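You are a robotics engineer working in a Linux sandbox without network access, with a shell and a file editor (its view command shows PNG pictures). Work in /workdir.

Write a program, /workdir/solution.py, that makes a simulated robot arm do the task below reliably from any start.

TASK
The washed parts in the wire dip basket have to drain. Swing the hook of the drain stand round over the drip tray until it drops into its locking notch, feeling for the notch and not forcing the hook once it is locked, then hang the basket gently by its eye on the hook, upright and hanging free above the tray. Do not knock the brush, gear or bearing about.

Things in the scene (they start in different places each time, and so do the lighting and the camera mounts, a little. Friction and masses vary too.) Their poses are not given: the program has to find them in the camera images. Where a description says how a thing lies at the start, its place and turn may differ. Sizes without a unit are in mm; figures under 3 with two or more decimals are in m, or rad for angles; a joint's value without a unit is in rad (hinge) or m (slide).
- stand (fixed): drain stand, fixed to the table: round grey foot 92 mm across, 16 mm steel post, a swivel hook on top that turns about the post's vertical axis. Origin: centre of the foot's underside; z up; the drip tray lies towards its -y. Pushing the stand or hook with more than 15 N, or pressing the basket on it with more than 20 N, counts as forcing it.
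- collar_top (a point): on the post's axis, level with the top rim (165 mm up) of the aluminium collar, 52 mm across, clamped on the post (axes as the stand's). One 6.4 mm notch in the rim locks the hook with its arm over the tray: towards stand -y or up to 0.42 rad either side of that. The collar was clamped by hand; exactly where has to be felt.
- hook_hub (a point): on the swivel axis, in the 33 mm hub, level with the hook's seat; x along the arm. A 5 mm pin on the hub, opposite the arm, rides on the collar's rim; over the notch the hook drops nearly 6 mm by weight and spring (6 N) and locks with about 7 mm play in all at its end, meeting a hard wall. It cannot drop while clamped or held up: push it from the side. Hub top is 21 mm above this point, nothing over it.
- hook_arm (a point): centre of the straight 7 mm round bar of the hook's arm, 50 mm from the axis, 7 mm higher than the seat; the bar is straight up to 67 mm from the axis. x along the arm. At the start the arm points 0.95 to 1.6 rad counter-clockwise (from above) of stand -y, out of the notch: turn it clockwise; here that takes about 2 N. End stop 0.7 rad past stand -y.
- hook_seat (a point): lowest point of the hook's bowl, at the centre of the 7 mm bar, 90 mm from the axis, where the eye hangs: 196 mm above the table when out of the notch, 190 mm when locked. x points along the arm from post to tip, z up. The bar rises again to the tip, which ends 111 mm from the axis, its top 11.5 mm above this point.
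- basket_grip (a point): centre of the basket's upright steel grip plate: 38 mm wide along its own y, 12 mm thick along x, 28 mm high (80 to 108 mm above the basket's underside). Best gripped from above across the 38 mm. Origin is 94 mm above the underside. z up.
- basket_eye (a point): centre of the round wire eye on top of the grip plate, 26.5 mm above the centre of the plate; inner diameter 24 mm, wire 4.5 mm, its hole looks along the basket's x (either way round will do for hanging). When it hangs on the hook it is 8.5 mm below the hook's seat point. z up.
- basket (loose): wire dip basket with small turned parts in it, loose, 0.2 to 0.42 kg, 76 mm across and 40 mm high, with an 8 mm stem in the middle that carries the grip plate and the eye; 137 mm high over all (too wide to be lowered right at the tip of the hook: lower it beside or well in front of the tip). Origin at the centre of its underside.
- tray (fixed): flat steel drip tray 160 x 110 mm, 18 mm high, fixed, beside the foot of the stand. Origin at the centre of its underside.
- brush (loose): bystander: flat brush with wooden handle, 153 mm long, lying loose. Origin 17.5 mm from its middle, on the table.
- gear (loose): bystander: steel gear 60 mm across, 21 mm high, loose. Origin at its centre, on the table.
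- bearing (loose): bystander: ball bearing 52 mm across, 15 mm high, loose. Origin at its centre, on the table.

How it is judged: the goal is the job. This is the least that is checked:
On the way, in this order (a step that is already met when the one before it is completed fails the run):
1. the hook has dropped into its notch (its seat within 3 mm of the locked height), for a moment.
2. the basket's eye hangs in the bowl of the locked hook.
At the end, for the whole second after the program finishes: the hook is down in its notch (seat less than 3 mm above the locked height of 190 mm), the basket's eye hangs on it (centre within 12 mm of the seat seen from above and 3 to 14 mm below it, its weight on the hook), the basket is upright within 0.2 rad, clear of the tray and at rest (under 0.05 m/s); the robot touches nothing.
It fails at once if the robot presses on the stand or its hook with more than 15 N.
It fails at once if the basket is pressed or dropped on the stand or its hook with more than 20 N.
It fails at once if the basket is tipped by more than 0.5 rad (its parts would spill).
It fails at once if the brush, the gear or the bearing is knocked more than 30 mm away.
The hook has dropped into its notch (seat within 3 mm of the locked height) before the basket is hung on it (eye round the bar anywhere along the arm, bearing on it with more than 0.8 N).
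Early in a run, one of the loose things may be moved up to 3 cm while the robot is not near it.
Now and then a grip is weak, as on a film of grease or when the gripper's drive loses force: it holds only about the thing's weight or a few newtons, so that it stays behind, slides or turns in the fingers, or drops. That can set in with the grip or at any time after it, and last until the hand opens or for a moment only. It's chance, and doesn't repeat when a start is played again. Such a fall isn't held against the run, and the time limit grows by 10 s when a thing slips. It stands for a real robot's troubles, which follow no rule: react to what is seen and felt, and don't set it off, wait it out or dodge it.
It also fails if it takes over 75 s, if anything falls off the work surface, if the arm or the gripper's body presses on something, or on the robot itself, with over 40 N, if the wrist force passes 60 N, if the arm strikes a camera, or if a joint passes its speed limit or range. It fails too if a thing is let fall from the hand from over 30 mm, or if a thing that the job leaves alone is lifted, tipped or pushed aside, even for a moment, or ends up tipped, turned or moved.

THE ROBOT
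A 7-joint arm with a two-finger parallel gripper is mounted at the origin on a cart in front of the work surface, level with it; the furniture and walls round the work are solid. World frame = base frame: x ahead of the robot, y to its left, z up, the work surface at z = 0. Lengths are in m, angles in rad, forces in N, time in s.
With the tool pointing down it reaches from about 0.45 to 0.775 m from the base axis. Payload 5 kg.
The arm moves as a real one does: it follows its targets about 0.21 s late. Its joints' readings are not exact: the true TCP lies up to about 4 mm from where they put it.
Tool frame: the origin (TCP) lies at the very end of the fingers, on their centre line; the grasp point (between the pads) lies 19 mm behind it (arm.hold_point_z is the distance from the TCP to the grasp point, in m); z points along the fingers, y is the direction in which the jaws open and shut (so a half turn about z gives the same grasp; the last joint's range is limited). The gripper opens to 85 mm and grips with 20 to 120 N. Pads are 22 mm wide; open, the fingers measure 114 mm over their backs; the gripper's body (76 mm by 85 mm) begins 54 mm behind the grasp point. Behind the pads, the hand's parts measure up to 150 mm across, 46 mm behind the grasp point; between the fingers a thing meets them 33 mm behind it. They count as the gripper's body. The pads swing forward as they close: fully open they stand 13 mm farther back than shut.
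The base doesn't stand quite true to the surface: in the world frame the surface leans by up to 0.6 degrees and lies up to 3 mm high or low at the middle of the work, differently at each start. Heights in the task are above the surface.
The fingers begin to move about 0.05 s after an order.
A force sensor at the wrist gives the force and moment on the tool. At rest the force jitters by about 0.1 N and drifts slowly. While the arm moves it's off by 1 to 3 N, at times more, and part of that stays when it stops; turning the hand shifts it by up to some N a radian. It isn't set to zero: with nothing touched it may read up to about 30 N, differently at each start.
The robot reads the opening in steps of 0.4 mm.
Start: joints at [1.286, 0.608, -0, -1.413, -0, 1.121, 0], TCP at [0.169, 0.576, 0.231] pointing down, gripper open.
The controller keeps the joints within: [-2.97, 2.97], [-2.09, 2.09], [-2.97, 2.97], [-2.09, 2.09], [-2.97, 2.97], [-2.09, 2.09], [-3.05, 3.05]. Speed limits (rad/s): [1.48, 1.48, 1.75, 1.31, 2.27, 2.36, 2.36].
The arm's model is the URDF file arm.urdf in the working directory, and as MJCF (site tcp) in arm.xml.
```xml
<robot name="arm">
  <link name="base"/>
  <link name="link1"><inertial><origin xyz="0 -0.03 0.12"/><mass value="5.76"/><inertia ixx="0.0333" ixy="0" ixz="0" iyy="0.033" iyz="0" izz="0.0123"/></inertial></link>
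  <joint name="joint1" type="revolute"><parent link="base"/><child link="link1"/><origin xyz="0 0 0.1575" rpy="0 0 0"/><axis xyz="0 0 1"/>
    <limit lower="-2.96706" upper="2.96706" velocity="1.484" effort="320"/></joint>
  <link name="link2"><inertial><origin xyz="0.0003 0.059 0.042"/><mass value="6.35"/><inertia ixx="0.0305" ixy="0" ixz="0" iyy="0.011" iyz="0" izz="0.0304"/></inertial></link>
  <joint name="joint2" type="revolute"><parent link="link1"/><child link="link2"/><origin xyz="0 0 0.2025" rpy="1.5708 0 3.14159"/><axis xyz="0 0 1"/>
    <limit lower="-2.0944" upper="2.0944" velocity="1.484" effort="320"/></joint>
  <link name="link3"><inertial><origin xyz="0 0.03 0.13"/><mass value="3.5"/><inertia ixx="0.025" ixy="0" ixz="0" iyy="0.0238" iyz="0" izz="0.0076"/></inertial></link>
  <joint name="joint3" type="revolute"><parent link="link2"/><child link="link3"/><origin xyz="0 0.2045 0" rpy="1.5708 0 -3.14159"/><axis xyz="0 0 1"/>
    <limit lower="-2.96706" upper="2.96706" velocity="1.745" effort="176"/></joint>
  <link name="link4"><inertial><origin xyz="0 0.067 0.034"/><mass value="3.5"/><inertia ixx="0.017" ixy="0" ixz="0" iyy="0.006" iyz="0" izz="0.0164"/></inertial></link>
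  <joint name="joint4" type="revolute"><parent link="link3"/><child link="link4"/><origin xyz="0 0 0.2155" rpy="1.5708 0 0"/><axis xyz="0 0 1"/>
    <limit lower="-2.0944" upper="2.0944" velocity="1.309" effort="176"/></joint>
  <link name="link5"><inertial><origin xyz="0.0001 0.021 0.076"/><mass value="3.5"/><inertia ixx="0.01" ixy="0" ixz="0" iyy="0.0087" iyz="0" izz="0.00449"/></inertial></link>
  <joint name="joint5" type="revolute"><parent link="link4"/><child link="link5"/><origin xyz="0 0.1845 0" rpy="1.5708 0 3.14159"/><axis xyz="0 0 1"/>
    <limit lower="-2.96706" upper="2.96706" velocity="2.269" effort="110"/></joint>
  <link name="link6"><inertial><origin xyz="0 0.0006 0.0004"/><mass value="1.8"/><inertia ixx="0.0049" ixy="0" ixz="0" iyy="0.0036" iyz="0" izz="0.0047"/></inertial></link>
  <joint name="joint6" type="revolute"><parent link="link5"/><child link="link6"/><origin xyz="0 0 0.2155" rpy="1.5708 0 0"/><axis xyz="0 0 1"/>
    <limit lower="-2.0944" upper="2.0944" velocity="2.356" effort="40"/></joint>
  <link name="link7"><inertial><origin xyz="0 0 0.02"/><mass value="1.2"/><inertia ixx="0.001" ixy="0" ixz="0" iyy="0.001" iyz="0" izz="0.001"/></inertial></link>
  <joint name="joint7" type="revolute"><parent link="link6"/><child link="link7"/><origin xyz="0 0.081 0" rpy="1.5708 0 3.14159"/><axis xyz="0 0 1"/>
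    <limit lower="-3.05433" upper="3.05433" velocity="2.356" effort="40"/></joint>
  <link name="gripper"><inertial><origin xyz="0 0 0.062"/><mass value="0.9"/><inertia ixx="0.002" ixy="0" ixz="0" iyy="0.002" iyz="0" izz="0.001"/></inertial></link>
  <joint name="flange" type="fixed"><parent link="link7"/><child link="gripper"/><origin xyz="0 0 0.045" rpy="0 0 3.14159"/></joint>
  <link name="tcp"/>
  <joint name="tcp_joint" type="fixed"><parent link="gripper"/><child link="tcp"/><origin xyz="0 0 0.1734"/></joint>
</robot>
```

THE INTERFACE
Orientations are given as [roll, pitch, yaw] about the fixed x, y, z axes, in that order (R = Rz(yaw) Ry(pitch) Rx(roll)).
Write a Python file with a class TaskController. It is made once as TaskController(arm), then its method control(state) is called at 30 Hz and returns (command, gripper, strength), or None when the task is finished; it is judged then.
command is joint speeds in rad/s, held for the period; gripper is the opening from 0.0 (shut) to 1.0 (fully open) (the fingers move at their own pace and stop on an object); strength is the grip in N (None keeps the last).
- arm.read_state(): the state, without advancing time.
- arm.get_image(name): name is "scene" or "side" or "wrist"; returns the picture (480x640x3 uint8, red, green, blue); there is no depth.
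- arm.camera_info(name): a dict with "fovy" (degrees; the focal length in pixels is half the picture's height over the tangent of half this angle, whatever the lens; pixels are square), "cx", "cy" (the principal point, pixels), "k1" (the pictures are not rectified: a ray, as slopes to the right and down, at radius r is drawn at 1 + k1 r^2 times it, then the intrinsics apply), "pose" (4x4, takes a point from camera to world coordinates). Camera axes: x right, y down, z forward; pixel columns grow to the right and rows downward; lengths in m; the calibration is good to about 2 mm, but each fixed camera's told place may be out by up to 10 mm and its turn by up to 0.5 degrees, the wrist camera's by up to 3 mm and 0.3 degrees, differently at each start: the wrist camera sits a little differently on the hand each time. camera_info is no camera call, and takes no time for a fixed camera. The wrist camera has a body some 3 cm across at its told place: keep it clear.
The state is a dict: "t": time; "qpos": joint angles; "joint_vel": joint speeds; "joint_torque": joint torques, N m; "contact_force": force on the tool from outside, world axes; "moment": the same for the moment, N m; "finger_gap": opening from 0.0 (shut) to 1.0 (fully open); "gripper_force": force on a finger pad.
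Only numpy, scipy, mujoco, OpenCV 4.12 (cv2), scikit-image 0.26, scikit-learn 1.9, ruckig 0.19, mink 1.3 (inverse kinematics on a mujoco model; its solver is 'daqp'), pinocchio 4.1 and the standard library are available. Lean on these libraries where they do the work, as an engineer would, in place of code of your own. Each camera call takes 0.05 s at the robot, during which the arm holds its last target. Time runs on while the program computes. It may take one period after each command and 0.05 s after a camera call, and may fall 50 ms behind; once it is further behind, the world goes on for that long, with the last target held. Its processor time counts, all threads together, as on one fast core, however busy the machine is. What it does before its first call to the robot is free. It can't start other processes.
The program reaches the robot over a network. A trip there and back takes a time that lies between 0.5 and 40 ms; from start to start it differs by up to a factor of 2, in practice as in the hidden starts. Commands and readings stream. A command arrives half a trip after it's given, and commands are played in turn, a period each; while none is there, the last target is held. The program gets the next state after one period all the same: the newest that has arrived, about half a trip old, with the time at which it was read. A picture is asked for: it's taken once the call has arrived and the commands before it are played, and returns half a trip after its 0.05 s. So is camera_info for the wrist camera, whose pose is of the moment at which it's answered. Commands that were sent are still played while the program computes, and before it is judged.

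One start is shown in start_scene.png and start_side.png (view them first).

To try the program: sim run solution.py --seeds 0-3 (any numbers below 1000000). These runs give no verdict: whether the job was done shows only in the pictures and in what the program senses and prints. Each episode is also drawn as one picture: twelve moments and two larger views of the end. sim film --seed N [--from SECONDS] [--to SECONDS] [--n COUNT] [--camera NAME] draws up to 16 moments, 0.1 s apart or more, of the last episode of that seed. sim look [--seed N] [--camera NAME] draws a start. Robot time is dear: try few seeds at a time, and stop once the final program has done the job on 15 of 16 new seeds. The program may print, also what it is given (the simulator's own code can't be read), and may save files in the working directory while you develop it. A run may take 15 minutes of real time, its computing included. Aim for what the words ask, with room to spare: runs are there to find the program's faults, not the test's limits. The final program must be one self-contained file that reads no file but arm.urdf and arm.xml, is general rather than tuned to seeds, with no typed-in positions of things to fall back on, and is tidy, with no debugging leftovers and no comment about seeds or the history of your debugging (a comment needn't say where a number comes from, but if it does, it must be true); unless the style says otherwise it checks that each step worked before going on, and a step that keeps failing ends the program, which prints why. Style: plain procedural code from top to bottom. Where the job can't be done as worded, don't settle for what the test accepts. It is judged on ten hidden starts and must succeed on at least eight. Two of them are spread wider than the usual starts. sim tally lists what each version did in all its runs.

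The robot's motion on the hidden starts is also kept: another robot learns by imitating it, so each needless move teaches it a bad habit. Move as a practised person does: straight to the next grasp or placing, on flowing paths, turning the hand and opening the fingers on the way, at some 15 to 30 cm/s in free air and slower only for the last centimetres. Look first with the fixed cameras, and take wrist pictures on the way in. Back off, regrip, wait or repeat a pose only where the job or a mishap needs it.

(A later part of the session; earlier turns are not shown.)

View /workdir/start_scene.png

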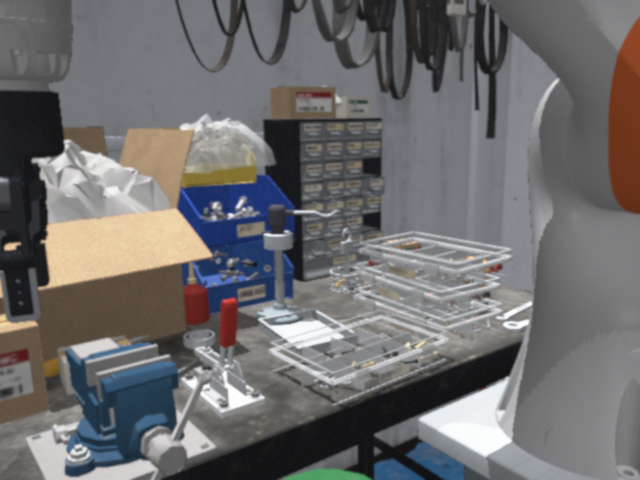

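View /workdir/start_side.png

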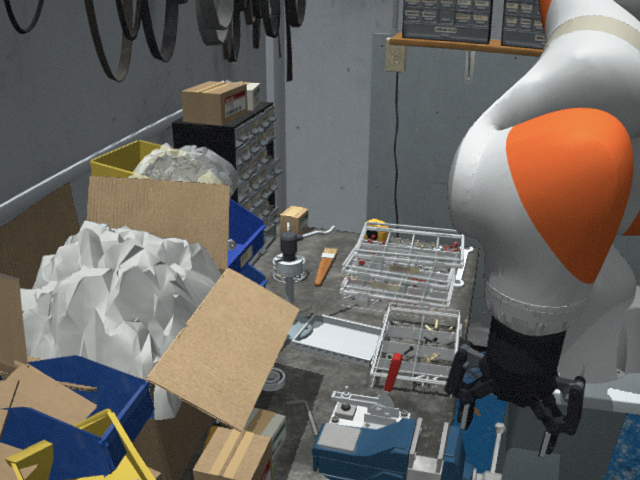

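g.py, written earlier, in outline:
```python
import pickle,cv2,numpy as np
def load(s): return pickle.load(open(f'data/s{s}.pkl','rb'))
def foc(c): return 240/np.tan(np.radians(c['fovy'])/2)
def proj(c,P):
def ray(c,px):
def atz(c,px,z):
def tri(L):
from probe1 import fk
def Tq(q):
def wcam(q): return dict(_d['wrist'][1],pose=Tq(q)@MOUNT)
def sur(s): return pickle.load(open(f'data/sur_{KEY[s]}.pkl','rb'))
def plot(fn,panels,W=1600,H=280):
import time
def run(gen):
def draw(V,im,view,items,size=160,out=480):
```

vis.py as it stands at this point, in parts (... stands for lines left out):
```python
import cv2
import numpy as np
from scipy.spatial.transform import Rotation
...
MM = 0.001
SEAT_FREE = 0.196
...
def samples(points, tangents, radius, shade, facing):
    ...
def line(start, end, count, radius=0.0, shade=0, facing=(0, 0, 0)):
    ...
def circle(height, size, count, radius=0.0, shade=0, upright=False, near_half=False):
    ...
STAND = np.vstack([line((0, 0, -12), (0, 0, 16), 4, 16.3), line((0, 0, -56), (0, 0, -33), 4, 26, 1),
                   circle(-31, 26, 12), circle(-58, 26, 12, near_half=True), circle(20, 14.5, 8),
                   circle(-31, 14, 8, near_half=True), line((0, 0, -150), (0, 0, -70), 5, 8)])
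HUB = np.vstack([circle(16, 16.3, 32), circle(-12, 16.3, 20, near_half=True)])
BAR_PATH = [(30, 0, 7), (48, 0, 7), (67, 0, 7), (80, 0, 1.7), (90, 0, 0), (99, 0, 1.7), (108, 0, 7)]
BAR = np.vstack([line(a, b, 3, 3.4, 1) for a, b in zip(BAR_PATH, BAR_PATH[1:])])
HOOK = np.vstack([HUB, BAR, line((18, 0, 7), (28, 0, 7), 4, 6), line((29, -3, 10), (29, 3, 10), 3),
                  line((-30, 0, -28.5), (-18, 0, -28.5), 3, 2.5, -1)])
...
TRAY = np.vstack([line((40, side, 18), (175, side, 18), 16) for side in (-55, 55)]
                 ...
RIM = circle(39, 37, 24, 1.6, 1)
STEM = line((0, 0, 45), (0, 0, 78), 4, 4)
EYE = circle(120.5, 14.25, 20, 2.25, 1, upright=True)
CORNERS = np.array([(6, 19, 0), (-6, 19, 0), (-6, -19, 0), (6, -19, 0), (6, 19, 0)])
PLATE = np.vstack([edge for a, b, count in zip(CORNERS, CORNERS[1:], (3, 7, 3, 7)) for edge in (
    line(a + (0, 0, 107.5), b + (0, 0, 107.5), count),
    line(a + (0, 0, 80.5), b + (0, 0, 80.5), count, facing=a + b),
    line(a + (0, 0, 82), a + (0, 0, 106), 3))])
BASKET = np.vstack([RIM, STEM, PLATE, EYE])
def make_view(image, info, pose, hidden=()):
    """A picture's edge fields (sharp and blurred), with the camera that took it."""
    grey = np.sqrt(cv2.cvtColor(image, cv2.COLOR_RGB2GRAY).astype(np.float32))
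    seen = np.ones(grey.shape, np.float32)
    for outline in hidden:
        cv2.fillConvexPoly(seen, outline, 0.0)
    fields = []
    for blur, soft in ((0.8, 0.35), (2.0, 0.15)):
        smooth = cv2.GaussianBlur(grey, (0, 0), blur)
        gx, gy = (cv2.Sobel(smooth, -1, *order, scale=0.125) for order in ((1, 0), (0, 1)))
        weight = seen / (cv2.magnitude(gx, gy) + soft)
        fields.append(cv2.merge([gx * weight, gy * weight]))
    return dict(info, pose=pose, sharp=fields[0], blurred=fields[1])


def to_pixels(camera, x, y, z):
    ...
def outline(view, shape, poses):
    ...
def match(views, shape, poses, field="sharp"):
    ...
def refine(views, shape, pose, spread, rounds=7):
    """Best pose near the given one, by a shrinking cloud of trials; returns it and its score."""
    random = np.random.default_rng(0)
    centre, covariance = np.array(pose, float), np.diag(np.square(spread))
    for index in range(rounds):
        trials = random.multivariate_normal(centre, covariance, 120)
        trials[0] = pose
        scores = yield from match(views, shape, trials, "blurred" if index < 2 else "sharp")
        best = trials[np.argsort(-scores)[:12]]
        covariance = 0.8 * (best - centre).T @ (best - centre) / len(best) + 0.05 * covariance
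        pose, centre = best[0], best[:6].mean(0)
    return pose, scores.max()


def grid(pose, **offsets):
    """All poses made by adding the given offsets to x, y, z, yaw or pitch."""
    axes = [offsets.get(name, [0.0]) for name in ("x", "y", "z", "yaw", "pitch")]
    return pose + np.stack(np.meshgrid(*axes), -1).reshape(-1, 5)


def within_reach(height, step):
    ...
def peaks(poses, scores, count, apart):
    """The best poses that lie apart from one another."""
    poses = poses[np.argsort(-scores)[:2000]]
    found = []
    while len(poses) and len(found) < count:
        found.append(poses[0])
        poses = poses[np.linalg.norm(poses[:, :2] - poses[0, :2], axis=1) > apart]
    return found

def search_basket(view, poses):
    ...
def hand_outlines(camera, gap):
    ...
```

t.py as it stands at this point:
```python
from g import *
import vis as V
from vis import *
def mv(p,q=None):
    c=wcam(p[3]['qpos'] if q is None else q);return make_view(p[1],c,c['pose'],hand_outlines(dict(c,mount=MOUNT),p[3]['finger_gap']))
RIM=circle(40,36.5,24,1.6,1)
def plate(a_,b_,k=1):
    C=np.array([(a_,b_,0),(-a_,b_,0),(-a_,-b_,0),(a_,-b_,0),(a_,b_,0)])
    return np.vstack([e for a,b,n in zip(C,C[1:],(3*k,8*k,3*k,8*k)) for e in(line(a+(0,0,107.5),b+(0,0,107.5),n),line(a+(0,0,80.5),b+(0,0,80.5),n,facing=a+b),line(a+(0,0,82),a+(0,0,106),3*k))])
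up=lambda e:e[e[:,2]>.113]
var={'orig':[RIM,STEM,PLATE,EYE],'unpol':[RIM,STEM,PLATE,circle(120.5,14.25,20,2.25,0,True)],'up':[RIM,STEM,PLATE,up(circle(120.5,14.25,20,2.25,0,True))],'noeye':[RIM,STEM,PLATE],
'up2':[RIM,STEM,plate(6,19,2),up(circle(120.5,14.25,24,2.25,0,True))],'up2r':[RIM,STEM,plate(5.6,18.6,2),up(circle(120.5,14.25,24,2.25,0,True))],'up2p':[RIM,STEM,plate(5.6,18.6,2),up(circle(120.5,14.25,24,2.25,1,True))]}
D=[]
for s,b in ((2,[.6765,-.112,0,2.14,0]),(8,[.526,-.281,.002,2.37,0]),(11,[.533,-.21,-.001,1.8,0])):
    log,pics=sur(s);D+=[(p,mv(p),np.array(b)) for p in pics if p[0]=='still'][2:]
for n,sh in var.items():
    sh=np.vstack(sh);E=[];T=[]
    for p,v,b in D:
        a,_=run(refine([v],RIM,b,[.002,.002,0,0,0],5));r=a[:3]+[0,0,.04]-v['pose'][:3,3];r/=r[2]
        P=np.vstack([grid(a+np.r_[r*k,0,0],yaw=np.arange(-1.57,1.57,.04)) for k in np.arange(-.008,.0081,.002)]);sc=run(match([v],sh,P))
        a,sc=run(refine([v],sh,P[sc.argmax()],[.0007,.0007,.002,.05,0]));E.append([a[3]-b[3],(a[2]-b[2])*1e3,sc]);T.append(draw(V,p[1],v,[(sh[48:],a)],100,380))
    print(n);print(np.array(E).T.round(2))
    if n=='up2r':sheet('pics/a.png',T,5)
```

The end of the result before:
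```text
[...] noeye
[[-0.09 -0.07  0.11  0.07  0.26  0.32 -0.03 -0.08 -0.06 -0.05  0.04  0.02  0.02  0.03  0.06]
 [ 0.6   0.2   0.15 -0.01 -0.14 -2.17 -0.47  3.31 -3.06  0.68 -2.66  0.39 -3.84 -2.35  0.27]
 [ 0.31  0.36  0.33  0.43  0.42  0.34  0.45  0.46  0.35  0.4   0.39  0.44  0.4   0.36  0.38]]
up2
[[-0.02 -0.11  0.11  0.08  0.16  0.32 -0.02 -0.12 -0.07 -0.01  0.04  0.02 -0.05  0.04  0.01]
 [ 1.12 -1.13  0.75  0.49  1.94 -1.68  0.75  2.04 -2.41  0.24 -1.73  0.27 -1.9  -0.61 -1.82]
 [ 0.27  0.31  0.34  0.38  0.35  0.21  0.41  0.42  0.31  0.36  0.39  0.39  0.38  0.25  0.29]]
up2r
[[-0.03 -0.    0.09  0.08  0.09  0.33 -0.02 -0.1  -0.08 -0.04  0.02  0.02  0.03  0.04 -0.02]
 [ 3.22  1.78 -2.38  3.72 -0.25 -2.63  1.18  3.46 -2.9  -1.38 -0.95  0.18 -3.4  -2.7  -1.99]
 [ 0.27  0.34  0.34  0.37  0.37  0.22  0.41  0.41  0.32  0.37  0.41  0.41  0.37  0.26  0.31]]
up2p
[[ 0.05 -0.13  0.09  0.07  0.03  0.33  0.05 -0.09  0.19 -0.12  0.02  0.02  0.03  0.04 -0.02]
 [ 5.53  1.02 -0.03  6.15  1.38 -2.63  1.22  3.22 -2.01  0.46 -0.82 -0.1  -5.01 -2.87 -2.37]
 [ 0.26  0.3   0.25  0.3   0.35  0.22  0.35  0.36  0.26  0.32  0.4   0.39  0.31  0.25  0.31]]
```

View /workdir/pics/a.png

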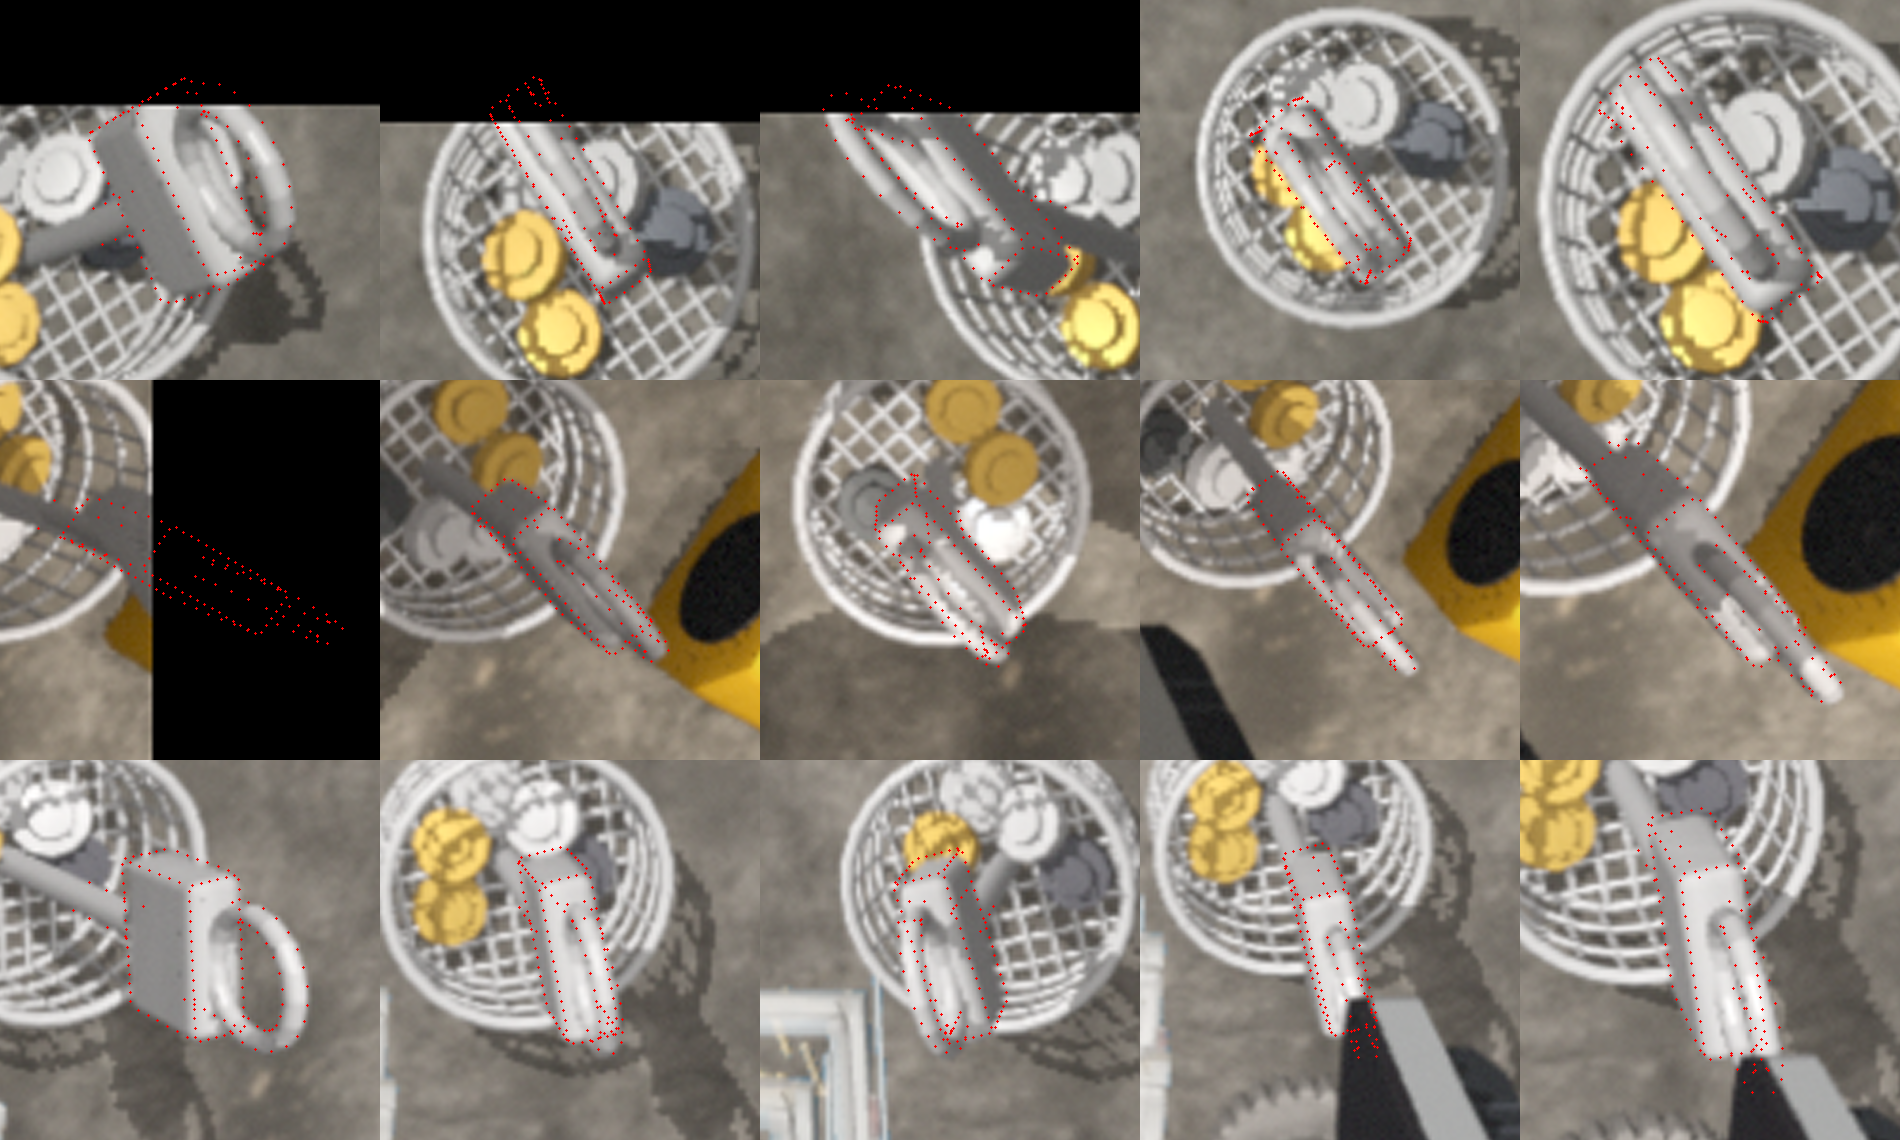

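```bash
cd /workdir; cat > solution.py <<'E'
"""Swing the drain stand's hook into its notch, then hang the dip basket on it.

Things are found by matching models of their edges to the pictures. The job is written as
generators that run from top to bottom: each `yield` lets one control period pass, so the arm
keeps moving while a picture is worked on.

A thing's pose is (x, y, z, yaw, pitch). The hand always points down; its pose is (x, y, z, yaw).
"""
from itertools import product
from types import SimpleNamespace

import cv2
import mink
import mujoco
import numpy as np
import ruckig
from scipy.interpolate import interp1d
from scipy.spatial.transform import Rotation

cv2.setNumThreads(1)

MM = 0.001
PERIOD = 1 / 30
FULL_GAP = 0.085
SHUTTER_LEAD = 0.06     # a picture is this much older than the state read just after it

SEAT_HEIGHT = 0.196     # out of the notch
SEAT_RADIUS = 0.090
TIP_RADIUS = 0.111
TIP_RISE = 0.007        # of the bar's centre, from the seat to the tip
NOTCH_DEPTH = 0.006
NOTCH_SPREAD = 0.42
EYE_HEIGHT = 0.1205
PLATE_WIDTH = 0.038

FAST = 0.27
TURN_RATE = 1.6
PUSH_RADIUS = 0.080     # where the shut fingers push the hook's arm
PUSH_OFFSET = 0.0135    # from the fingers' centre line to the centre of the bar they touch
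SWING_SPEED = 0.07
FEEL_SPEED = 0.015
WALL_FORCE = 4.5
GRIP_HEIGHT = 0.091     # of the finger tips over the basket's underside
GRIP_FORCE = 80.0
OPEN_GAP = 0.058
HOVER_HEIGHT = 0.160    # finger tips clear of the standing basket's eye
LOOK_HEIGHT = 0.245     # finger tips clear of the stand
CARRY_HEIGHT = 0.265    # carried basket clear of the wire racks on the bench
TRIES = 4


class Failure(Exception):
    """A step cannot be done; the message says why."""


# ---------------------------------------------------------------- shapes
# A shape is a table of edge samples: point, tangent, signed radius (how far the outline lies
# beside the point), shade (1: lighter than its ground, -1: darker, 0: either) and the direction
# from which the sample can be seen (zero: from anywhere). Shapes are written in mm.

def samples(points, tangents, radius, shade, facing):
    count = len(points)
    sides = (radius, -radius) if radius else (0.0,)
    return np.vstack([np.column_stack([points * MM, tangents, np.full(count, side * MM),
                                       np.full(count, shade), np.broadcast_to(facing, (count, 3))])
                      for side in sides]).astype(np.float32)


def line(start, end, count, radius=0.0, shade=0, facing=(0, 0, 0)):
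    span = np.subtract(end, start)
    points = start + np.outer((np.arange(count) + 0.5) / count, span)
    return samples(points, np.tile(span / np.linalg.norm(span), (count, 1)), radius, shade, facing)


def circle(height, size, count, radius=0.0, shade=0, upright=False, near_half=False):
    angle = (np.arange(count)[:, None] + 0.5) * 2 * np.pi / count
    u, v = np.eye(3)[[1, 2] if upright else [0, 1]]
    outward = np.cos(angle) * u + np.sin(angle) * v
    return samples(size * outward + [0, 0, height], np.cos(angle) * v - np.sin(angle) * u,
                   radius, shade, outward * near_half)


# Stand and hook: origin on the axis, level with the seat; x along the arm.
STAND = np.vstack([
    line((0, 0, -12), (0, 0, 16), 4, 16.3), circle(20, 14.5, 8),                    # hub
    line((0, 0, -56), (0, 0, -33), 4, 26, 1), circle(-31, 26, 12),                  # collar
    circle(-58, 26, 12, near_half=True), circle(-31, 14, 8, near_half=True),
    line((0, 0, -150), (0, 0, -70), 5, 8)])                                         # post
BAR_PATH = [(30, 0, 7), (48, 0, 7), (67, 0, 7), (80, 0, 1.7), (90, 0, 0), (99, 0, 1.7), (108, 0, 7)]
BAR = np.vstack([line(a, b, 3, 3.4, 1) for a, b in zip(BAR_PATH, BAR_PATH[1:])])
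HOOK = np.vstack([
    circle(15, 16, 48), circle(-12, 16, 20, near_half=True),                        # hub
    line((18, 0, 7), (28, 0, 7), 5, 6), line((29, -3, 10), (29, 3, 10), 4),         # sleeve
    line((-30, 0, -28.5), (-20, 0, -28.5), 3, 2.5, -1),                             # pin
    *(line(a, b, 4, 3.4) for a, b in zip(BAR_PATH, BAR_PATH[1:]))])

# Tray: origin under the post; x towards the tray's far end.
TRAY = np.vstack([line((40, -55, 18), (175, -55, 18), 16), line((40, 55, 18), (175, 55, 18), 16),
                  line((180, -50, 18), (180, 50, 18), 8)])

# Basket: origin at the centre of its underside; the eye looks along x.
BODY = np.vstack([circle(40, 36.5, 24, 1.6, 1), line((0, 0, 45), (0, 0, 78), 4, 4)])
EYE = circle(120.5, 14.25, 24, 2.25, upright=True)
CORNERS = np.array([(1, 1, 0), (-1, 1, 0), (-1, -1, 0), (1, -1, 0), (1, 1, 0)]) * (5.6, 18.6, 0)
PLATE = np.vstack([edge for a, b, count in zip(CORNERS, CORNERS[1:], (4, 12, 4, 12)) for edge in (
    line(a + (0, 0, 107.5), b + (0, 0, 107.5), count),
    line(a + (0, 0, 80.5), b + (0, 0, 80.5), count, facing=a + b),
    line(a + (0, 0, 82), a + (0, 0, 106), 5))])
BASKET = np.vstack([BODY, PLATE, EYE[EYE[:, 2] > 0.113]])


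# ---------------------------------------------------------------- matching shapes to pictures

def to_pixels(camera, x, y, z):
    z = np.maximum(z, 0.01)
    x, y = x / z, y / z
    focal = float(240 / np.tan(np.radians(camera["fovy"]) / 2))
    scale = focal * (1 + float(camera["k1"]) * np.minimum(x * x + y * y, 1.2))
    return x * scale + float(camera["cx"]), y * scale + float(camera["cy"])


def project(camera, pose, points):
    return np.column_stack(to_pixels(camera, *((points - pose[:3, 3]) @ pose[:3, :3]).T))


def make_view(image, camera, pose, hidden=()):
    """A picture's edge fields (sharp and blurred), with the camera that took it."""
    grey = np.sqrt(cv2.cvtColor(image, cv2.COLOR_RGB2GRAY).astype(np.float32))
    clear = np.ones(grey.shape, np.float32)
    for polygon in hidden:
        cv2.fillConvexPoly(clear, polygon, 0.0)
    view = dict(camera, pose=np.array(pose))
    for field, blur, faint in (("sharp", 0.8, 0.35), ("blurred", 2.0, 0.15)):
        smooth = cv2.GaussianBlur(grey, (0, 0), blur)
        gx, gy = (cv2.Sobel(smooth, -1, *order, scale=0.125) for order in ((1, 0), (0, 1)))
        weight = clear / (cv2.magnitude(gx, gy) + faint)
        view[field] = cv2.merge([gx * weight, gy * weight])
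    return view


def outline(view, shape, poses):
    """Pixels, picture normals and visibility of a shape's samples at each pose."""
    to_camera = view["pose"][:3, :3].T
    turn = to_camera @ Rotation.from_euler("ZY", poses[:, 3:]).as_matrix()
    turn = turn.astype(np.float32).transpose(1, 0, 2)
    origin = (to_camera @ (poses[:, :3] - view["pose"][:3, 3]).T).astype(np.float32)
    point = turn @ shape[:, :3].T + origin[:, :, None]
    (x, y, z), (tx, ty, tz) = point, turn @ shape[:, 3:6].T
    normal = np.stack([ty * z - tz * y, tz * x - tx * z, tx * y - ty * x])
    normal /= np.sqrt((normal * normal).sum(0)) + 1e-9
    visible = ((turn @ shape[:, 8:].T) * point).sum(0) <= 0
    return to_pixels(view, *(point + shape[:, 6] * normal)), normal, visible


def match(views, shape, poses, field="sharp"):
    """How well the shape's edges at each pose agree with the pictures, from about 0 to 1."""
    scores = np.zeros(len(poses))
    sign = -np.sign(shape[:, 6]) * shape[:, 7]
    batch = 40000 // len(shape)
    for done, (view, first) in enumerate(product(views, range(0, len(poses), batch)), 1):
        (u, v), normal, visible = outline(view, shape, poses[first:first + batch])
        gradient = cv2.remap(view[field], u, v, cv2.INTER_LINEAR)
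        across = gradient[..., 0] * normal[0] + gradient[..., 1] * normal[1]
        along = gradient[..., 0] * normal[1] - gradient[..., 1] * normal[0]
        agree = np.where(sign == 0, np.abs(across), sign * across) - 0.5 * np.abs(along)
        scores[first:first + batch] += (agree * visible).sum(1) / visible.sum(1)
        if done % 12 == 0:
            yield
    return scores / len(views)


def refine(views, shape, pose, spread):
    """Best pose near the given one, by a shrinking cloud of trials; returns it and its score."""
    random = np.random.default_rng(0)
    centre, covariance = np.array(pose, float), np.diag(np.square(spread))
    for field in ["blurred"] * 2 + ["sharp"] * 6:
        trials = random.multivariate_normal(centre, covariance, 120)
        trials[0] = pose
        scores = yield from match(views, shape, trials, field)
        best = trials[np.argsort(-scores)[:12]]
        covariance = 0.8 * (best - centre).T @ (best - centre) / len(best) + 0.05 * covariance
        pose, centre = best[0], best[:6].mean(0)
    yield
    return pose, scores.max()


def fit(views, shape, poses, spread):
    """Refine the best of the given poses; returns it and its score."""
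    scores = yield from match(views, shape, poses, "blurred")
    return (yield from refine(views, shape, poses[scores.argmax()], spread))


def steps(limit, step):
    return np.arange(-limit, limit + step / 2, step)


def grid(poses, **offsets):
    """All poses made by adding the given offsets to x, y, z, yaw or pitch."""
    axes = [offsets.get(name, [0.0]) for name in ("x", "y", "z", "yaw", "pitch")]
    shifts = np.stack(np.meshgrid(*axes), -1).reshape(-1, 1, 5)
    return (shifts + poses).reshape(-1, 5)


def along_sight(view, pose, distances):
    """The pose, shifted by each distance along the camera's line of sight to it."""
    sight = pose[:3] - view["pose"][:3, 3]
    return pose + np.outer(distances, [*sight / np.linalg.norm(sight), 0, 0])


def within_reach(height, step):
    poses = grid([0, 0, height, 0, 0], x=np.arange(0.35, 0.8, step), y=steps(0.45, step))
    reach = np.hypot(poses[:, 0], poses[:, 1])
    return poses[(reach > 0.4) & (reach < 0.78)]


def peaks(poses, scores, count):
    """The best poses that lie apart from one another."""
    poses = poses[np.argsort(-scores)[:2000]]
    found = []
    while len(poses) and len(found) < count:
        found.append(poses[0])
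        poses = poses[np.linalg.norm(poses[:, :2] - poses[0, :2], axis=1) > 0.03]
    return found


# ---------------------------------------------------------------- the robot

def heading(angle):
    return np.array([np.cos(angle), np.sin(angle)])


def nearest_turn(angle, reference, period=2 * np.pi):
    return reference + (angle - reference + period / 2) % period - period / 2


def connect(arm):
    model = mujoco.MjModel.from_xml_path("arm.xml")
    robot = SimpleNamespace(
        arm=arm, ordered=mink.Configuration(model), measured=mink.Configuration(model),
        hand_task=mink.FrameTask("tcp", "site", position_cost=1.0, orientation_cost=0.5),
        elbow_task=mink.PostureTask(model, cost=[0, 0, 0.05, 0, 0, 0, 0]),
        states=[arm.read_state()], strokes=[], gap=FULL_GAP, camera=arm.camera_info("wrist"))
    joints = np.array(robot.states[0]["qpos"])
    robot.ordered.update(joints)
    robot.elbow_task.set_target(joints)
    robot.mount = np.linalg.inv(hand_frame(robot, joints)) @ robot.camera["pose"]
    robot.goal = np.zeros(4)
    robot.goal = hand_pose(robot)
    return robot


def hand_frame(robot, joints):
    robot.measured.update(np.array(joints))
    return robot.measured.get_transform_frame_to_world("tcp", "site").as_matrix()


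def hand_pose(robot):
    frame = hand_frame(robot, robot.states[-1]["qpos"])
    yaw = nearest_turn(np.arctan2(frame[1, 0], frame[0, 0]), (robot.goal - way_left(robot))[3])
    return np.array([*frame[:3, 3], yaw])


def way_left(robot):
    """What the strokes under way have still to cover. They add up, so one flows into the next."""
    return sum((stroke.shift * stroke.profile.at_time(stroke.time)[0][0]
                for stroke in robot.strokes), np.zeros(4))


def next_command(robot):
    for stroke in robot.strokes:
        stroke.time += PERIOD
    robot.strokes = [stroke for stroke in robot.strokes if stroke.time < stroke.profile.duration]
    pose = robot.goal - way_left(robot)
    robot.hand_task.set_target(mink.SE3.from_rotation_and_translation(
        mink.SO3.from_rpy_radians(np.pi, 0, pose[3]), pose[:3]))
    speeds = mink.solve_ik(robot.ordered, [robot.hand_task, robot.elbow_task], PERIOD, "daqp", 1e-6)
    speeds /= max(1.0, np.max(np.abs(speeds) / JOINT_SPEEDS))
    robot.ordered.integrate_inplace(speeds, PERIOD)
    return speeds, robot.gap / FULL_GAP, GRIP_FORCE


def start_move(robot, goal, speed):
    """Add a straight stroke from the last goal to this one."""
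    shift = np.subtract(goal, robot.goal)
    rate = 1 / max(np.linalg.norm(shift[:3]) / speed, abs(shift[3]) / TURN_RATE, 0.02)
    wanted, profile = ruckig.InputParameter(1), ruckig.Trajectory(1)
    wanted.current_position, wanted.target_position = [1.0], [0.0]
    wanted.max_velocity, wanted.max_acceleration, wanted.max_jerk = [rate], [3 * rate], [20 * rate]
    ruckig.Ruckig(1).calculate(wanted, profile)
    robot.strokes.append(SimpleNamespace(shift=shift, profile=profile, time=0.0))
    robot.goal = np.array(goal, float)


def time_left(robot):
    return max((stroke.profile.duration - stroke.time for stroke in robot.strokes), default=0.0)


def move(robot, goal, speed, overlap=0.0):
    """Move to the goal, returning `overlap` seconds early so that the next stroke blends in."""
    start_move(robot, goal, speed)
    while time_left(robot) > overlap:
        yield


def halt(robot):
    """Stay where the hand is, taking back the way that was ordered but not yet gone."""
    robot.goal, robot.strokes = hand_pose(robot), []


def pause(seconds):
    for _ in range(round(seconds / PERIOD)):
        yield


def felt_force(robot, count):
    return np.mean([state["contact_force"] for state in robot.states[-count:]], axis=0)


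def finger_gap(robot):
    return robot.states[-1]["finger_gap"] * FULL_GAP


def fixed_view(robot, name):
    camera = robot.arm.camera_info(name)
    return make_view(robot.arm.get_image(name), camera, camera["pose"])


def wrist_view(robot):
    """A wrist picture with the fingers blanked out, posed at the moment it was taken."""
    image = robot.arm.get_image("wrist")
    states = robot.states[-4:] + [robot.arm.read_state()]
    joints_at = interp1d([s["t"] for s in states], [s["qpos"] for s in states], axis=0)
    pose = hand_frame(robot, joints_at(states[-1]["t"] - SHUTTER_LEAD)) @ robot.mount
    inner = finger_gap(robot) / 2 - 0.001
    pad = product((-0.013, 0.013), (inner, inner + 0.019), (-0.06, 0.002))
    links = product((-0.02, 0.02), (inner, 0.08), (-0.06, -0.033))
    hidden = [cv2.convexHull(project(robot.camera, robot.mount, box * (1, side, 1)).astype(np.int32))
              for box in (np.array(list(pad)), np.array(list(links))) for side in (1, -1)]
    return make_view(image, robot.camera, pose, hidden)


# ---------------------------------------------------------------- locking the hook

def find_hook(scene, side):
    """Rough pose of the hook from the fixed cameras, whose told places are put right by it."""
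    poses = within_reach(SEAT_HEIGHT, 0.005)
    scores = yield from match([scene], STAND, poses, "blurred")
    in_scene, score = yield from refine([scene], STAND, poses[scores.argmax()], [0.004, 0.004, 0.002, 0, 0])
    if score < 0.2:
        raise Failure("the drain stand is not to be seen")
    poses = grid(along_sight(scene, in_scene, steps(0.18, 0.003)), z=steps(0.036, 0.003))
    poses = poses[np.abs(poses[:, 2] - SEAT_HEIGHT) < 0.04]
    in_side = poses[(yield from match([side], STAND, poses)).argmax()]

    places = [view["pose"][:3, 3] for view in (scene, side)]
    sights = [in_scene[:3] - places[0], in_side[:3] - places[1]]
    across = [np.eye(3) - np.outer(sight, sight) / (sight @ sight) for sight in sights]
    hub = np.linalg.solve(sum(across), across[0] @ places[0] + across[1] @ places[1])
    hub[2] = SEAT_HEIGHT
    for place, sideways in zip(places, across):
        place += sideways @ (hub - place)
    poses = grid([*hub, 0, 0], z=steps(0.002, 0.002), yaw=np.arange(0, 2 * np.pi, 0.02))
    return poses[(yield from match([scene, side], BAR, poses)).argmax()]


def facing_post(hook, angle, radius, rise):
    """Hand pose at a bearing and distance from the post, with the wrist camera on its side."""
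    return np.array([*hook[:2] + radius * heading(angle), hook[2] + rise, angle - np.pi])


def behind_arm(hook, rise):
    return facing_post(hook, hook[3] + (PUSH_OFFSET + 0.013) / PUSH_RADIUS, PUSH_RADIUS, rise)


def reach_hook(robot, hook):
    """Bring the shut fingers down behind the hook's arm; returns its pose and the tray's bearing."""
    robot.gap = 0.0
    above = behind_arm(hook, 0.045)
    yield from move(robot, above + [0, 0, 0.035, 0], FAST, overlap=0.45)
    first = wrist_view(robot)
    start_move(robot, above, 0.1)
    poses = grid(hook, x=steps(0.036, 0.002), y=steps(0.036, 0.002), yaw=steps(0.15, 0.05))
    hook, _ = yield from fit([first], HOOK, poses, [0.0015, 0.0015, 0.002, 0.03, 0])
    yield from move(robot, behind_arm(hook, 0.035), 0.1, overlap=0.2)
    start_move(robot, behind_arm(hook, -0.018), 0.12)
    yield from pause(0.3)
    views = [first, wrist_view(robot)]
    poses = grid(along_sight(first, hook, steps(0.014, 0.002)), x=steps(0.002, 0.001), y=steps(0.002, 0.001))
    hook, score = yield from fit(views, HOOK, poses, [0.0007, 0.0007, 0.001, 0.015, 0])
    poses = grid(hook - [0, 0, SEAT_HEIGHT, 0, 0], yaw=np.arange(-1.65, -0.9, 0.01))
    scores = yield from match(views, TRAY, poses, "blurred")
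    note("hook", hook, score, poses[scores.argmax(), 3], scores.max())
    if score < 0.2:
        raise Failure("the wrist camera does not see the hook where the fixed cameras did")
    while time_left(robot) > 0:
        yield
    return hook, poses[scores.argmax(), 3]


def push_round(robot, hook, tray):
    """Push the arm clockwise, slowly where the notch may be, until it meets a wall."""
    lead = PUSH_OFFSET / PUSH_RADIUS
    unloaded = felt_force(robot, 10)
    angle, speed = robot.goal[3] + np.pi, 0.0
    while angle - lead > tray - NOTCH_SPREAD - 0.2:
        free_way = (angle - lead - tray - NOTCH_SPREAD - 0.05) * PUSH_RADIUS
        speed = min(speed + 0.3 * PERIOD, np.clip(4 * free_way, FEEL_SPEED, SWING_SPEED))
        angle -= speed * PERIOD / PUSH_RADIUS
        robot.goal = facing_post(hook, angle, PUSH_RADIUS, robot.goal[2] - hook[2])
        yield
        resistance = (felt_force(robot, 1) - unloaded)[:2] @ heading(angle + np.pi / 2)
        if resistance > WALL_FORCE * (1 if free_way < 0 else 2):
            halt(robot)
            angle = robot.goal[3] + np.pi
            robot.goal[:2] += 0.0015 * heading(angle + np.pi / 2)
            return angle - lead
    raise Failure("the hook swung past the tray without meeting the notch's wall")


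def lock_hook(robot, hook, tray):
    """Swing the hook until it is felt to stop and seen to have dropped; returns its new pose."""
    for _ in range(TRIES):
        angle = yield from push_round(robot, hook, tray)
        yield from pause(0.15)
        view = wrist_view(robot)
        poses = grid([*hook[:3], angle, 0], x=steps(0.005, 0.001), y=steps(0.005, 0.001),
                     z=np.arange(-0.009, 0.004, 0.002), yaw=steps(0.09, 0.03))
        seen, score = yield from fit([view], HOOK, poses, [0.0005, 0.0005, 0.0015, 0.015, 0])
        note("lock", seen, score, "drop", hook[2] - seen[2], "felt", angle, "rel", seen[3] - tray)
        if score > 0.15 and hook[2] - seen[2] > NOTCH_DEPTH / 2:
            return seen, view
    raise Failure("the hook keeps stopping without dropping into its notch")


# ---------------------------------------------------------------- picking up the basket

def search_basket(view, places):
    """The best upright basket in one picture among the given places; returns pose and score."""
    scores = yield from match([view], BODY, places)
    found = []
    for place in peaks(places, scores, 3):
        poses = grid(place, x=steps(0.002, 0.001), y=steps(0.002, 0.001), z=steps(0.004, 0.002))
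        place = poses[(yield from match([view], BODY, poses)).argmax()]
        found.append(grid(along_sight(view, place, steps(0.009, 0.003)), yaw=steps(np.pi / 2, 0.07)))
    poses = np.vstack(found)
    scores = yield from match([view], BASKET, poses)
    return (yield from refine([view], BASKET, poses[scores.argmax()], [0.0007, 0.0007, 0.002, 0.05, 0]))


def in_sight(camera, pose, places, margin):
    """Which of the places have their basket's rim this many pixels inside the wrist picture."""
    u, v = project(camera, pose, places[:, :3] + [0, 0, 0.04]).T
    return (u > margin) & (u < 640 - margin) & (v > margin / 3) & (v < 400 - margin / 3)


def rate_places(views, hook):
    """Places where the basket may stand, and how much each looks like it to a fixed camera."""
    places = within_reach(0.0, 0.003)
    places = places[np.linalg.norm(places[:, :2] - hook[:2], axis=1) > 0.12]
    rated, ratings = [], []
    for view in views:
        scores = yield from match([view], BODY, places)
        rated.append(grid(places[np.argsort(-scores)[:400]], yaw=np.arange(0, np.pi, 0.25)))
        ratings.append((yield from match([view], BASKET, rated[-1])))
    return np.vstack(rated), np.concatenate(ratings)


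def find_basket(robot, places, ratings):
    """Head for the likeliest place, looking on the way, until the wrist camera sees the basket."""
    everywhere = within_reach(0.0, 0.003)
    for _ in range(TRIES):
        place = places[[ratings.argmax()]]
        yaw = robot.goal[3]
        start_move(robot, [*place[0, :2] - 0.05 * heading(yaw), LOOK_HEIGHT, yaw], 0.17)
        while time_left(robot) > 0.2:
            pose = hand_frame(robot, robot.states[-1]["qpos"]) @ robot.mount
            if in_sight(robot.camera, pose, place, 125)[0]:
                break
            yield
        view = wrist_view(robot)
        basket, score = yield from search_basket(view, everywhere[in_sight(view, view["pose"], everywhere, 20)])
        note("find", place, ratings.max(), basket, score)
        if score > 0.24:
            return basket, view
        ratings = ratings - 0.1 * in_sight(view, view["pose"], places, 60)
    raise Failure("no upright basket is to be seen")


def grip_yaw(robot, basket, hook):
    """Of the two ways round, the one with less turning that keeps the wrist camera in the clear."""
    def cost(yaw):
        camera = basket[:2] + robot.mount[0, 3] * heading(yaw)
        intrusion = max(0.0, camera @ BACK_NORMAL - BACK_LIMIT)
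        return abs(yaw - robot.goal[3]) + abs(yaw - (hook[3] - np.pi)) + 1000 * intrusion

    bearings = np.arctan2([basket[1], hook[1]], [basket[0], hook[0]])
    yaws = nearest_turn(basket[3], 0.0, np.pi) + np.pi * np.array([-1, 0, 1])
    return min((yaw for yaw in yaws if abs(yaw - bearings[0]) < 2.85), key=cost)


def grip_basket(robot, basket, first, hook):
    """Come down over the grip plate, with a last look on the way in, and close on it."""
    yaw = grip_yaw(robot, basket, hook)
    yield from move(robot, [*basket[:2], robot.goal[2], yaw], 0.2, overlap=0.7)
    yield from move(robot, [*basket[:2], basket[2] + HOVER_HEIGHT, yaw], 0.2, overlap=0.05)
    view = wrist_view(robot)
    poses = grid(along_sight(first, basket, steps(0.009, 0.003)), x=steps(0.004, 0.002),
                 y=steps(0.004, 0.002), yaw=steps(0.3, 0.1))
    basket, score = yield from fit([view], BASKET, poses, [0.001, 0.001, 0.002, 0.05, 0])
    note("hover", basket, score, yaw)
    yaw = nearest_turn(basket[3], yaw, np.pi)
    start_move(robot, [*basket[:2], robot.goal[2], yaw], 0.1)
    yield from move(robot, [*basket[:2], basket[2] + GRIP_HEIGHT, yaw], 0.13)
    yield from pause(0.2)
    robot.gap = 0.0
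    yield from pause(0.4)
    note("grip", finger_gap(robot), robot.states[-1]["gripper_force"])
    return basket


# ---------------------------------------------------------------- hanging it up

def carry_to_hook(robot, hook, tray):
    """Lift the basket, take it round the post and lower it over the tray, facing the hook's tip."""
    start = robot.goal.copy()
    front = facing_post(hook, hook[3], TIP_RADIUS + 0.024, TIP_RISE - (EYE_HEIGHT - GRIP_HEIGHT))
    bearing = np.clip(hook[3], tray - 0.15, tray + 0.15)
    over_tray = hook[:2] + (TIP_RADIUS + 0.054) * heading(bearing)
    yield from move(robot, [*start[:2], CARRY_HEIGHT, start[3]], FAST, overlap=0.45)
    away = start[:2] - hook[:2]
    between = away / np.linalg.norm(away) + heading(bearing)
    between /= np.linalg.norm(between)
    start_move(robot, [*robot.goal[:3], front[3]], FAST)
    if ((start[:2] + over_tray) / 2 - hook[:2]) @ between < 0.13:
        yield from move(robot, [*hook[:2] + 0.14 * between, CARRY_HEIGHT, front[3]], FAST, overlap=0.5)
    yield from move(robot, [*over_tray, CARRY_HEIGHT, front[3]], FAST, overlap=0.3)
    yield from move(robot, [*over_tray, *front[2:]], 0.2, overlap=0.45)
    yield from move(robot, front, 0.1)


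def eye_in_hand(robot):
    """Where the held basket's eye is, from the finger tips, and how far the basket leans."""
    view = wrist_view(robot)
    hand = (view["pose"] @ np.linalg.inv(robot.mount))[:3, 3]
    yaw = robot.goal[3]
    poses = grid([*hand, yaw, 0], x=steps(0.004, 0.002), y=steps(0.004, 0.002),
                 z=np.arange(-0.016, 0.007, 0.002), pitch=steps(0.06, 0.03))
    poses[:, :3] -= Rotation.from_euler("ZY", poses[:, 3:]).apply([0, 0, GRIP_HEIGHT])
    basket, score = yield from fit([view], BASKET, poses, [0.001, 0.001, 0.001, 0.03, 0.01])
    eye = basket[:3] + Rotation.from_euler("ZY", basket[3:]).apply([0, 0, EYE_HEIGHT])
    note("held", eye - hand, basket[3] - yaw, basket[4], score)
    return eye - hand, view


def hang_basket(robot, hook):
    """Thread the eye over the tip, lower it until the hook takes the weight, and let go."""
    yield from pause(0.1)
    eye, view = yield from eye_in_hand(robot)
    poses = grid(hook, x=steps(0.002, 0.001), y=steps(0.002, 0.001), z=steps(0.003, 0.0015), yaw=steps(0.06, 0.02))
    hook, score = yield from fit([view], HOOK, poses, [0.0005, 0.0005, 0.001, 0.01, 0])
    note("hook again", hook, score)
    offset = np.append(eye, 0.0)
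    yield from move(robot, facing_post(hook, hook[3], TIP_RADIUS, TIP_RISE) - offset, 0.04, overlap=0.45)
    yield from move(robot, facing_post(hook, hook[3], SEAT_RADIUS, -0.002) - offset, 0.04, overlap=0.1)
    carrying = felt_force(robot, 10)[2]
    start_move(robot, facing_post(hook, hook[3], SEAT_RADIUS, -0.017) - offset, 0.008)
    while felt_force(robot, 2)[2] - carrying < 2.0:
        if not robot.strokes:
            raise Failure("the hook did not take the basket's weight")
        yield
    halt(robot)
    note("seated", robot.goal[2] + eye[2] - hook[2])
    robot.gap = OPEN_GAP
    yield from pause(0.35)
    yield from move(robot, robot.goal + [0, 0, 0.085, 0], 0.15)
    yield from pause(0.2)
    view = wrist_view(robot)
    poses = grid([*facing_post(hook, hook[3], SEAT_RADIUS, -0.0085), 0], z=steps(0.004, 0.002), yaw=steps(0.4, 0.1), pitch=steps(0.1, 0.02), x=steps(0.002, 0.002), y=steps(0.002, 0.002))
    poses[:, :3] -= Rotation.from_euler("ZY", poses[:, 3:]).apply([0, 0, EYE_HEIGHT])
    basket, score = yield from fit([view], BASKET, poses, [0.001, 0.001, 0.001, 0.03, 0.01])
    note("hung", basket, facing_post(hook, hook[3], SEAT_RADIUS, -0.129), score)


# ---------------------------------------------------------------- the job

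def do_job(robot):
    views = [fixed_view(robot, "scene"), fixed_view(robot, "side")]
    hook = yield from find_hook(*views)
    note("rough", hook)
    places, ratings = yield from rate_places(views, hook)
    hook, tray = yield from reach_hook(robot, hook)
    hook, view = yield from lock_hook(robot, hook, tray)
    ratings -= 0.1 * in_sight(view, view["pose"], places, 60)
    yield from move(robot, behind_arm(hook, LOOK_HEIGHT - hook[2]), 0.2, overlap=0.35)
    basket, view = yield from find_basket(robot, places, ratings)
    robot.gap = OPEN_GAP
    yield from grip_basket(robot, basket, view, hook)
    yield from carry_to_hook(robot, hook, tray)
    yield from hang_basket(robot, hook)


class TaskController:
    def __init__(self, arm):
        self.robot = connect(arm)
        self.job = do_job(self.robot)

    def control(self, state):
        self.robot.states.append(state)
        try:
            next(self.job)
        except StopIteration:
            return None
        except Failure as failure:
            print(f"Stopped: {failure}.")
            return None
        return next_command(self.robot)
E
python3 - <<'E'
p='/workdir/solution.py';s=open(p).read()
s=s.replace("FULL_GAP = 0.085\n","FULL_GAP = 0.085\nJOINT_SPEEDS = 0.9 * np.array([1.48, 1.48, 1.75, 1.31, 2.27, 2.36, 2.36])\n")
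s=s.replace("TRIES = 4\n","TRIES = 4\n\n# Tall stores line the back of the bench: the lowered wrist camera stays in front of this line.\nBACK_NORMAL = np.array([0.93, 0.37])\nBACK_LIMIT = 0.59\n")
s=s.replace('''    start_move(robot, goal, speed)
    while time_left(robot) > overlap:
        yield
''','''    start_move(robot, goal, speed)
    stroke = robot.strokes[-1]
    while stroke.time < stroke.profile.duration - overlap:
        yield
''')
open(p,'w').write(s)
E
cat > wrap.txt <<'E'

import pickle as _pk, time as _tm
_L=dict(log=[],pics=[],fits=[]);_R=[]
def note(*a):
    print('%.2f'%_R[0].states[-1]['t'],*[np.round(x,4).tolist() if not isinstance(x,str) else x for x in a])
_mv=make_view
def make_view(image,camera,pose,hidden=()):
    v=_mv(image,camera,pose,hidden);v['id']=len(_L['pics']);_L['pics'].append((image,camera,np.array(pose),hidden,_R[0].states[-1]['t']));return v
_rf=refine
def refine(views,shape,pose,spread):
    r=yield from _rf(views,shape,pose,spread)
    _L['fits'].append(([v['id'] for v in views],shape,r[0],r[1]));return r
_TC=TaskController
class TaskController(_TC):
    def __init__(s,arm):
        super().__init__(arm);_R[:]=[s.robot]
    def control(s,st):
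        t=_tm.process_time();c=super().control(st);r=s.robot
        _L['log'].append((st,r.goal-way_left(r),r.gap,_tm.process_time()-t))
        if c is None or st['t']>74:
            k=int(abs(r.arm.camera_info('scene')['pose'][0][3])*1e7)%100000
            _L['mount']=r.mount;_pk.dump(_L,open(f'data/run_{k}.pkl','wb'));print('key',k);return None
        return c
E
cat > go.sh <<'E'
cat solution.py wrap.txt > dev.py
sim run dev.py --seeds $1 > out.txt; grep -v "printed:\|    key\|drawn" out.txt | sed 's/(forces smoothed[^)]*)//'
awk '/^seed [0-9]+:/{gsub(":","",$2);s=$2} /^ *key/{system("mv data/run_"$2".pkl data/r"s".pkl")}' out.txt
cat out.txt >> all.txt
E
cat > show.py <<'E'
import sys
from g import *
import solution as V
s=sys.argv[1];L=pickle.load(open(f'data/r{s}.pkl','rb'));T=[]
for ids,sh,p,sc in L['fits']:
    for i in ids:
        im,c,pose,h,t=L['pics'][i];I=im[...,::-1].copy();(u,v),n,vis=V.outline(dict(c,pose=pose),sh,p[None])
        for a,b in zip(u[vis],v[vis]):cv2.circle(I,(int(round(a)),int(round(b))),1,(0,0,255),-1)
        cv2.putText(I,'%.1f %.2f'%(t,sc),(5,20),0,.7,(0,255,0),2);T.append(I)
sheet('pics/a.png',T[1:],3)
lo,hi=(float(sys.argv[2]),float(sys.argv[3])) if len(sys.argv)>2 else (0,99)
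log=[l for l in L['log'] if lo<=l[0]['t']<=hi];tt=np.array([l[0]['t'] for l in log]);P=np.array([fk(l[0]['qpos'])[0] for l in log]);F=np.array([l[0]['contact_force'] for l in log])
plot('pics/b.png',[[(tt,P-P[0])],[(tt[1:],np.linalg.norm(np.diff(P,axis=0),axis=1)/np.maximum(np.diff(tt),1e-3))],[(tt,F-F[0])],[(tt,[l[0]['finger_gap']*85 for l in log]),(tt,[l[0]['gripper_force'] for l in log])],[(tt,[l[3] for l in log]),(tt[1:],np.diff(tt))]])
E
bash go.sh 2; python3 show.py 2
```

```text
seed 2: ran (30.05 s)
  peaks : {'wrist_N': 12.6, 'joint_speed': 0.9}
    0.24 rough [0.5968, 0.113, 0.196, 4.28, 0.0]
    4.20 hook [0.5786, 0.1134, 0.1991, 4.2852, 0.0] 0.4018 2.9652 0.6537
    10.51 lock [0.5777, 0.1162, 0.1918, 2.7215, 0.0] 0.4479 drop 0.0073 felt 2.7611 rel -0.2437
    12.29 find [[0.656, -0.108, 0.0, 2.5, 0.0]] 0.3318 [0.6756, -0.1143, -0.0028, -0.836, 0.0] 0.1943
    13.97 find [[0.47, -0.426, 0.0, 0.25, 0.0]] 0.2898 [0.6739, -0.119, -0.0025, -1.504, 0.0] 0.0805
    15.92 find [[0.68, -0.123, 0.0, 2.0, 0.0]] 0.2013 [0.6768, -0.1124, -0.0017, -0.9989, 0.0] 0.3882
    18.12 hover [0.6793, -0.114, 0.0028, -0.9021, 0.0] 0.3558 2.1426
    19.73 grip 0.0355 79.1258
    23.71 held [-0.001, 0.0013, 0.0259] -0.0376 0.0119 0.1568
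    23.74 hook again [0.5765, 0.1152, 0.1926, 2.7236, 0.0] 0.1709
    26.98 seated -0.0112
    28.73 hung [0.4941, 0.1523, 0.0617, -0.4406, 0.0061] [0.4943, 0.1517, 0.0636, -0.418] 0.3024
1 run
```

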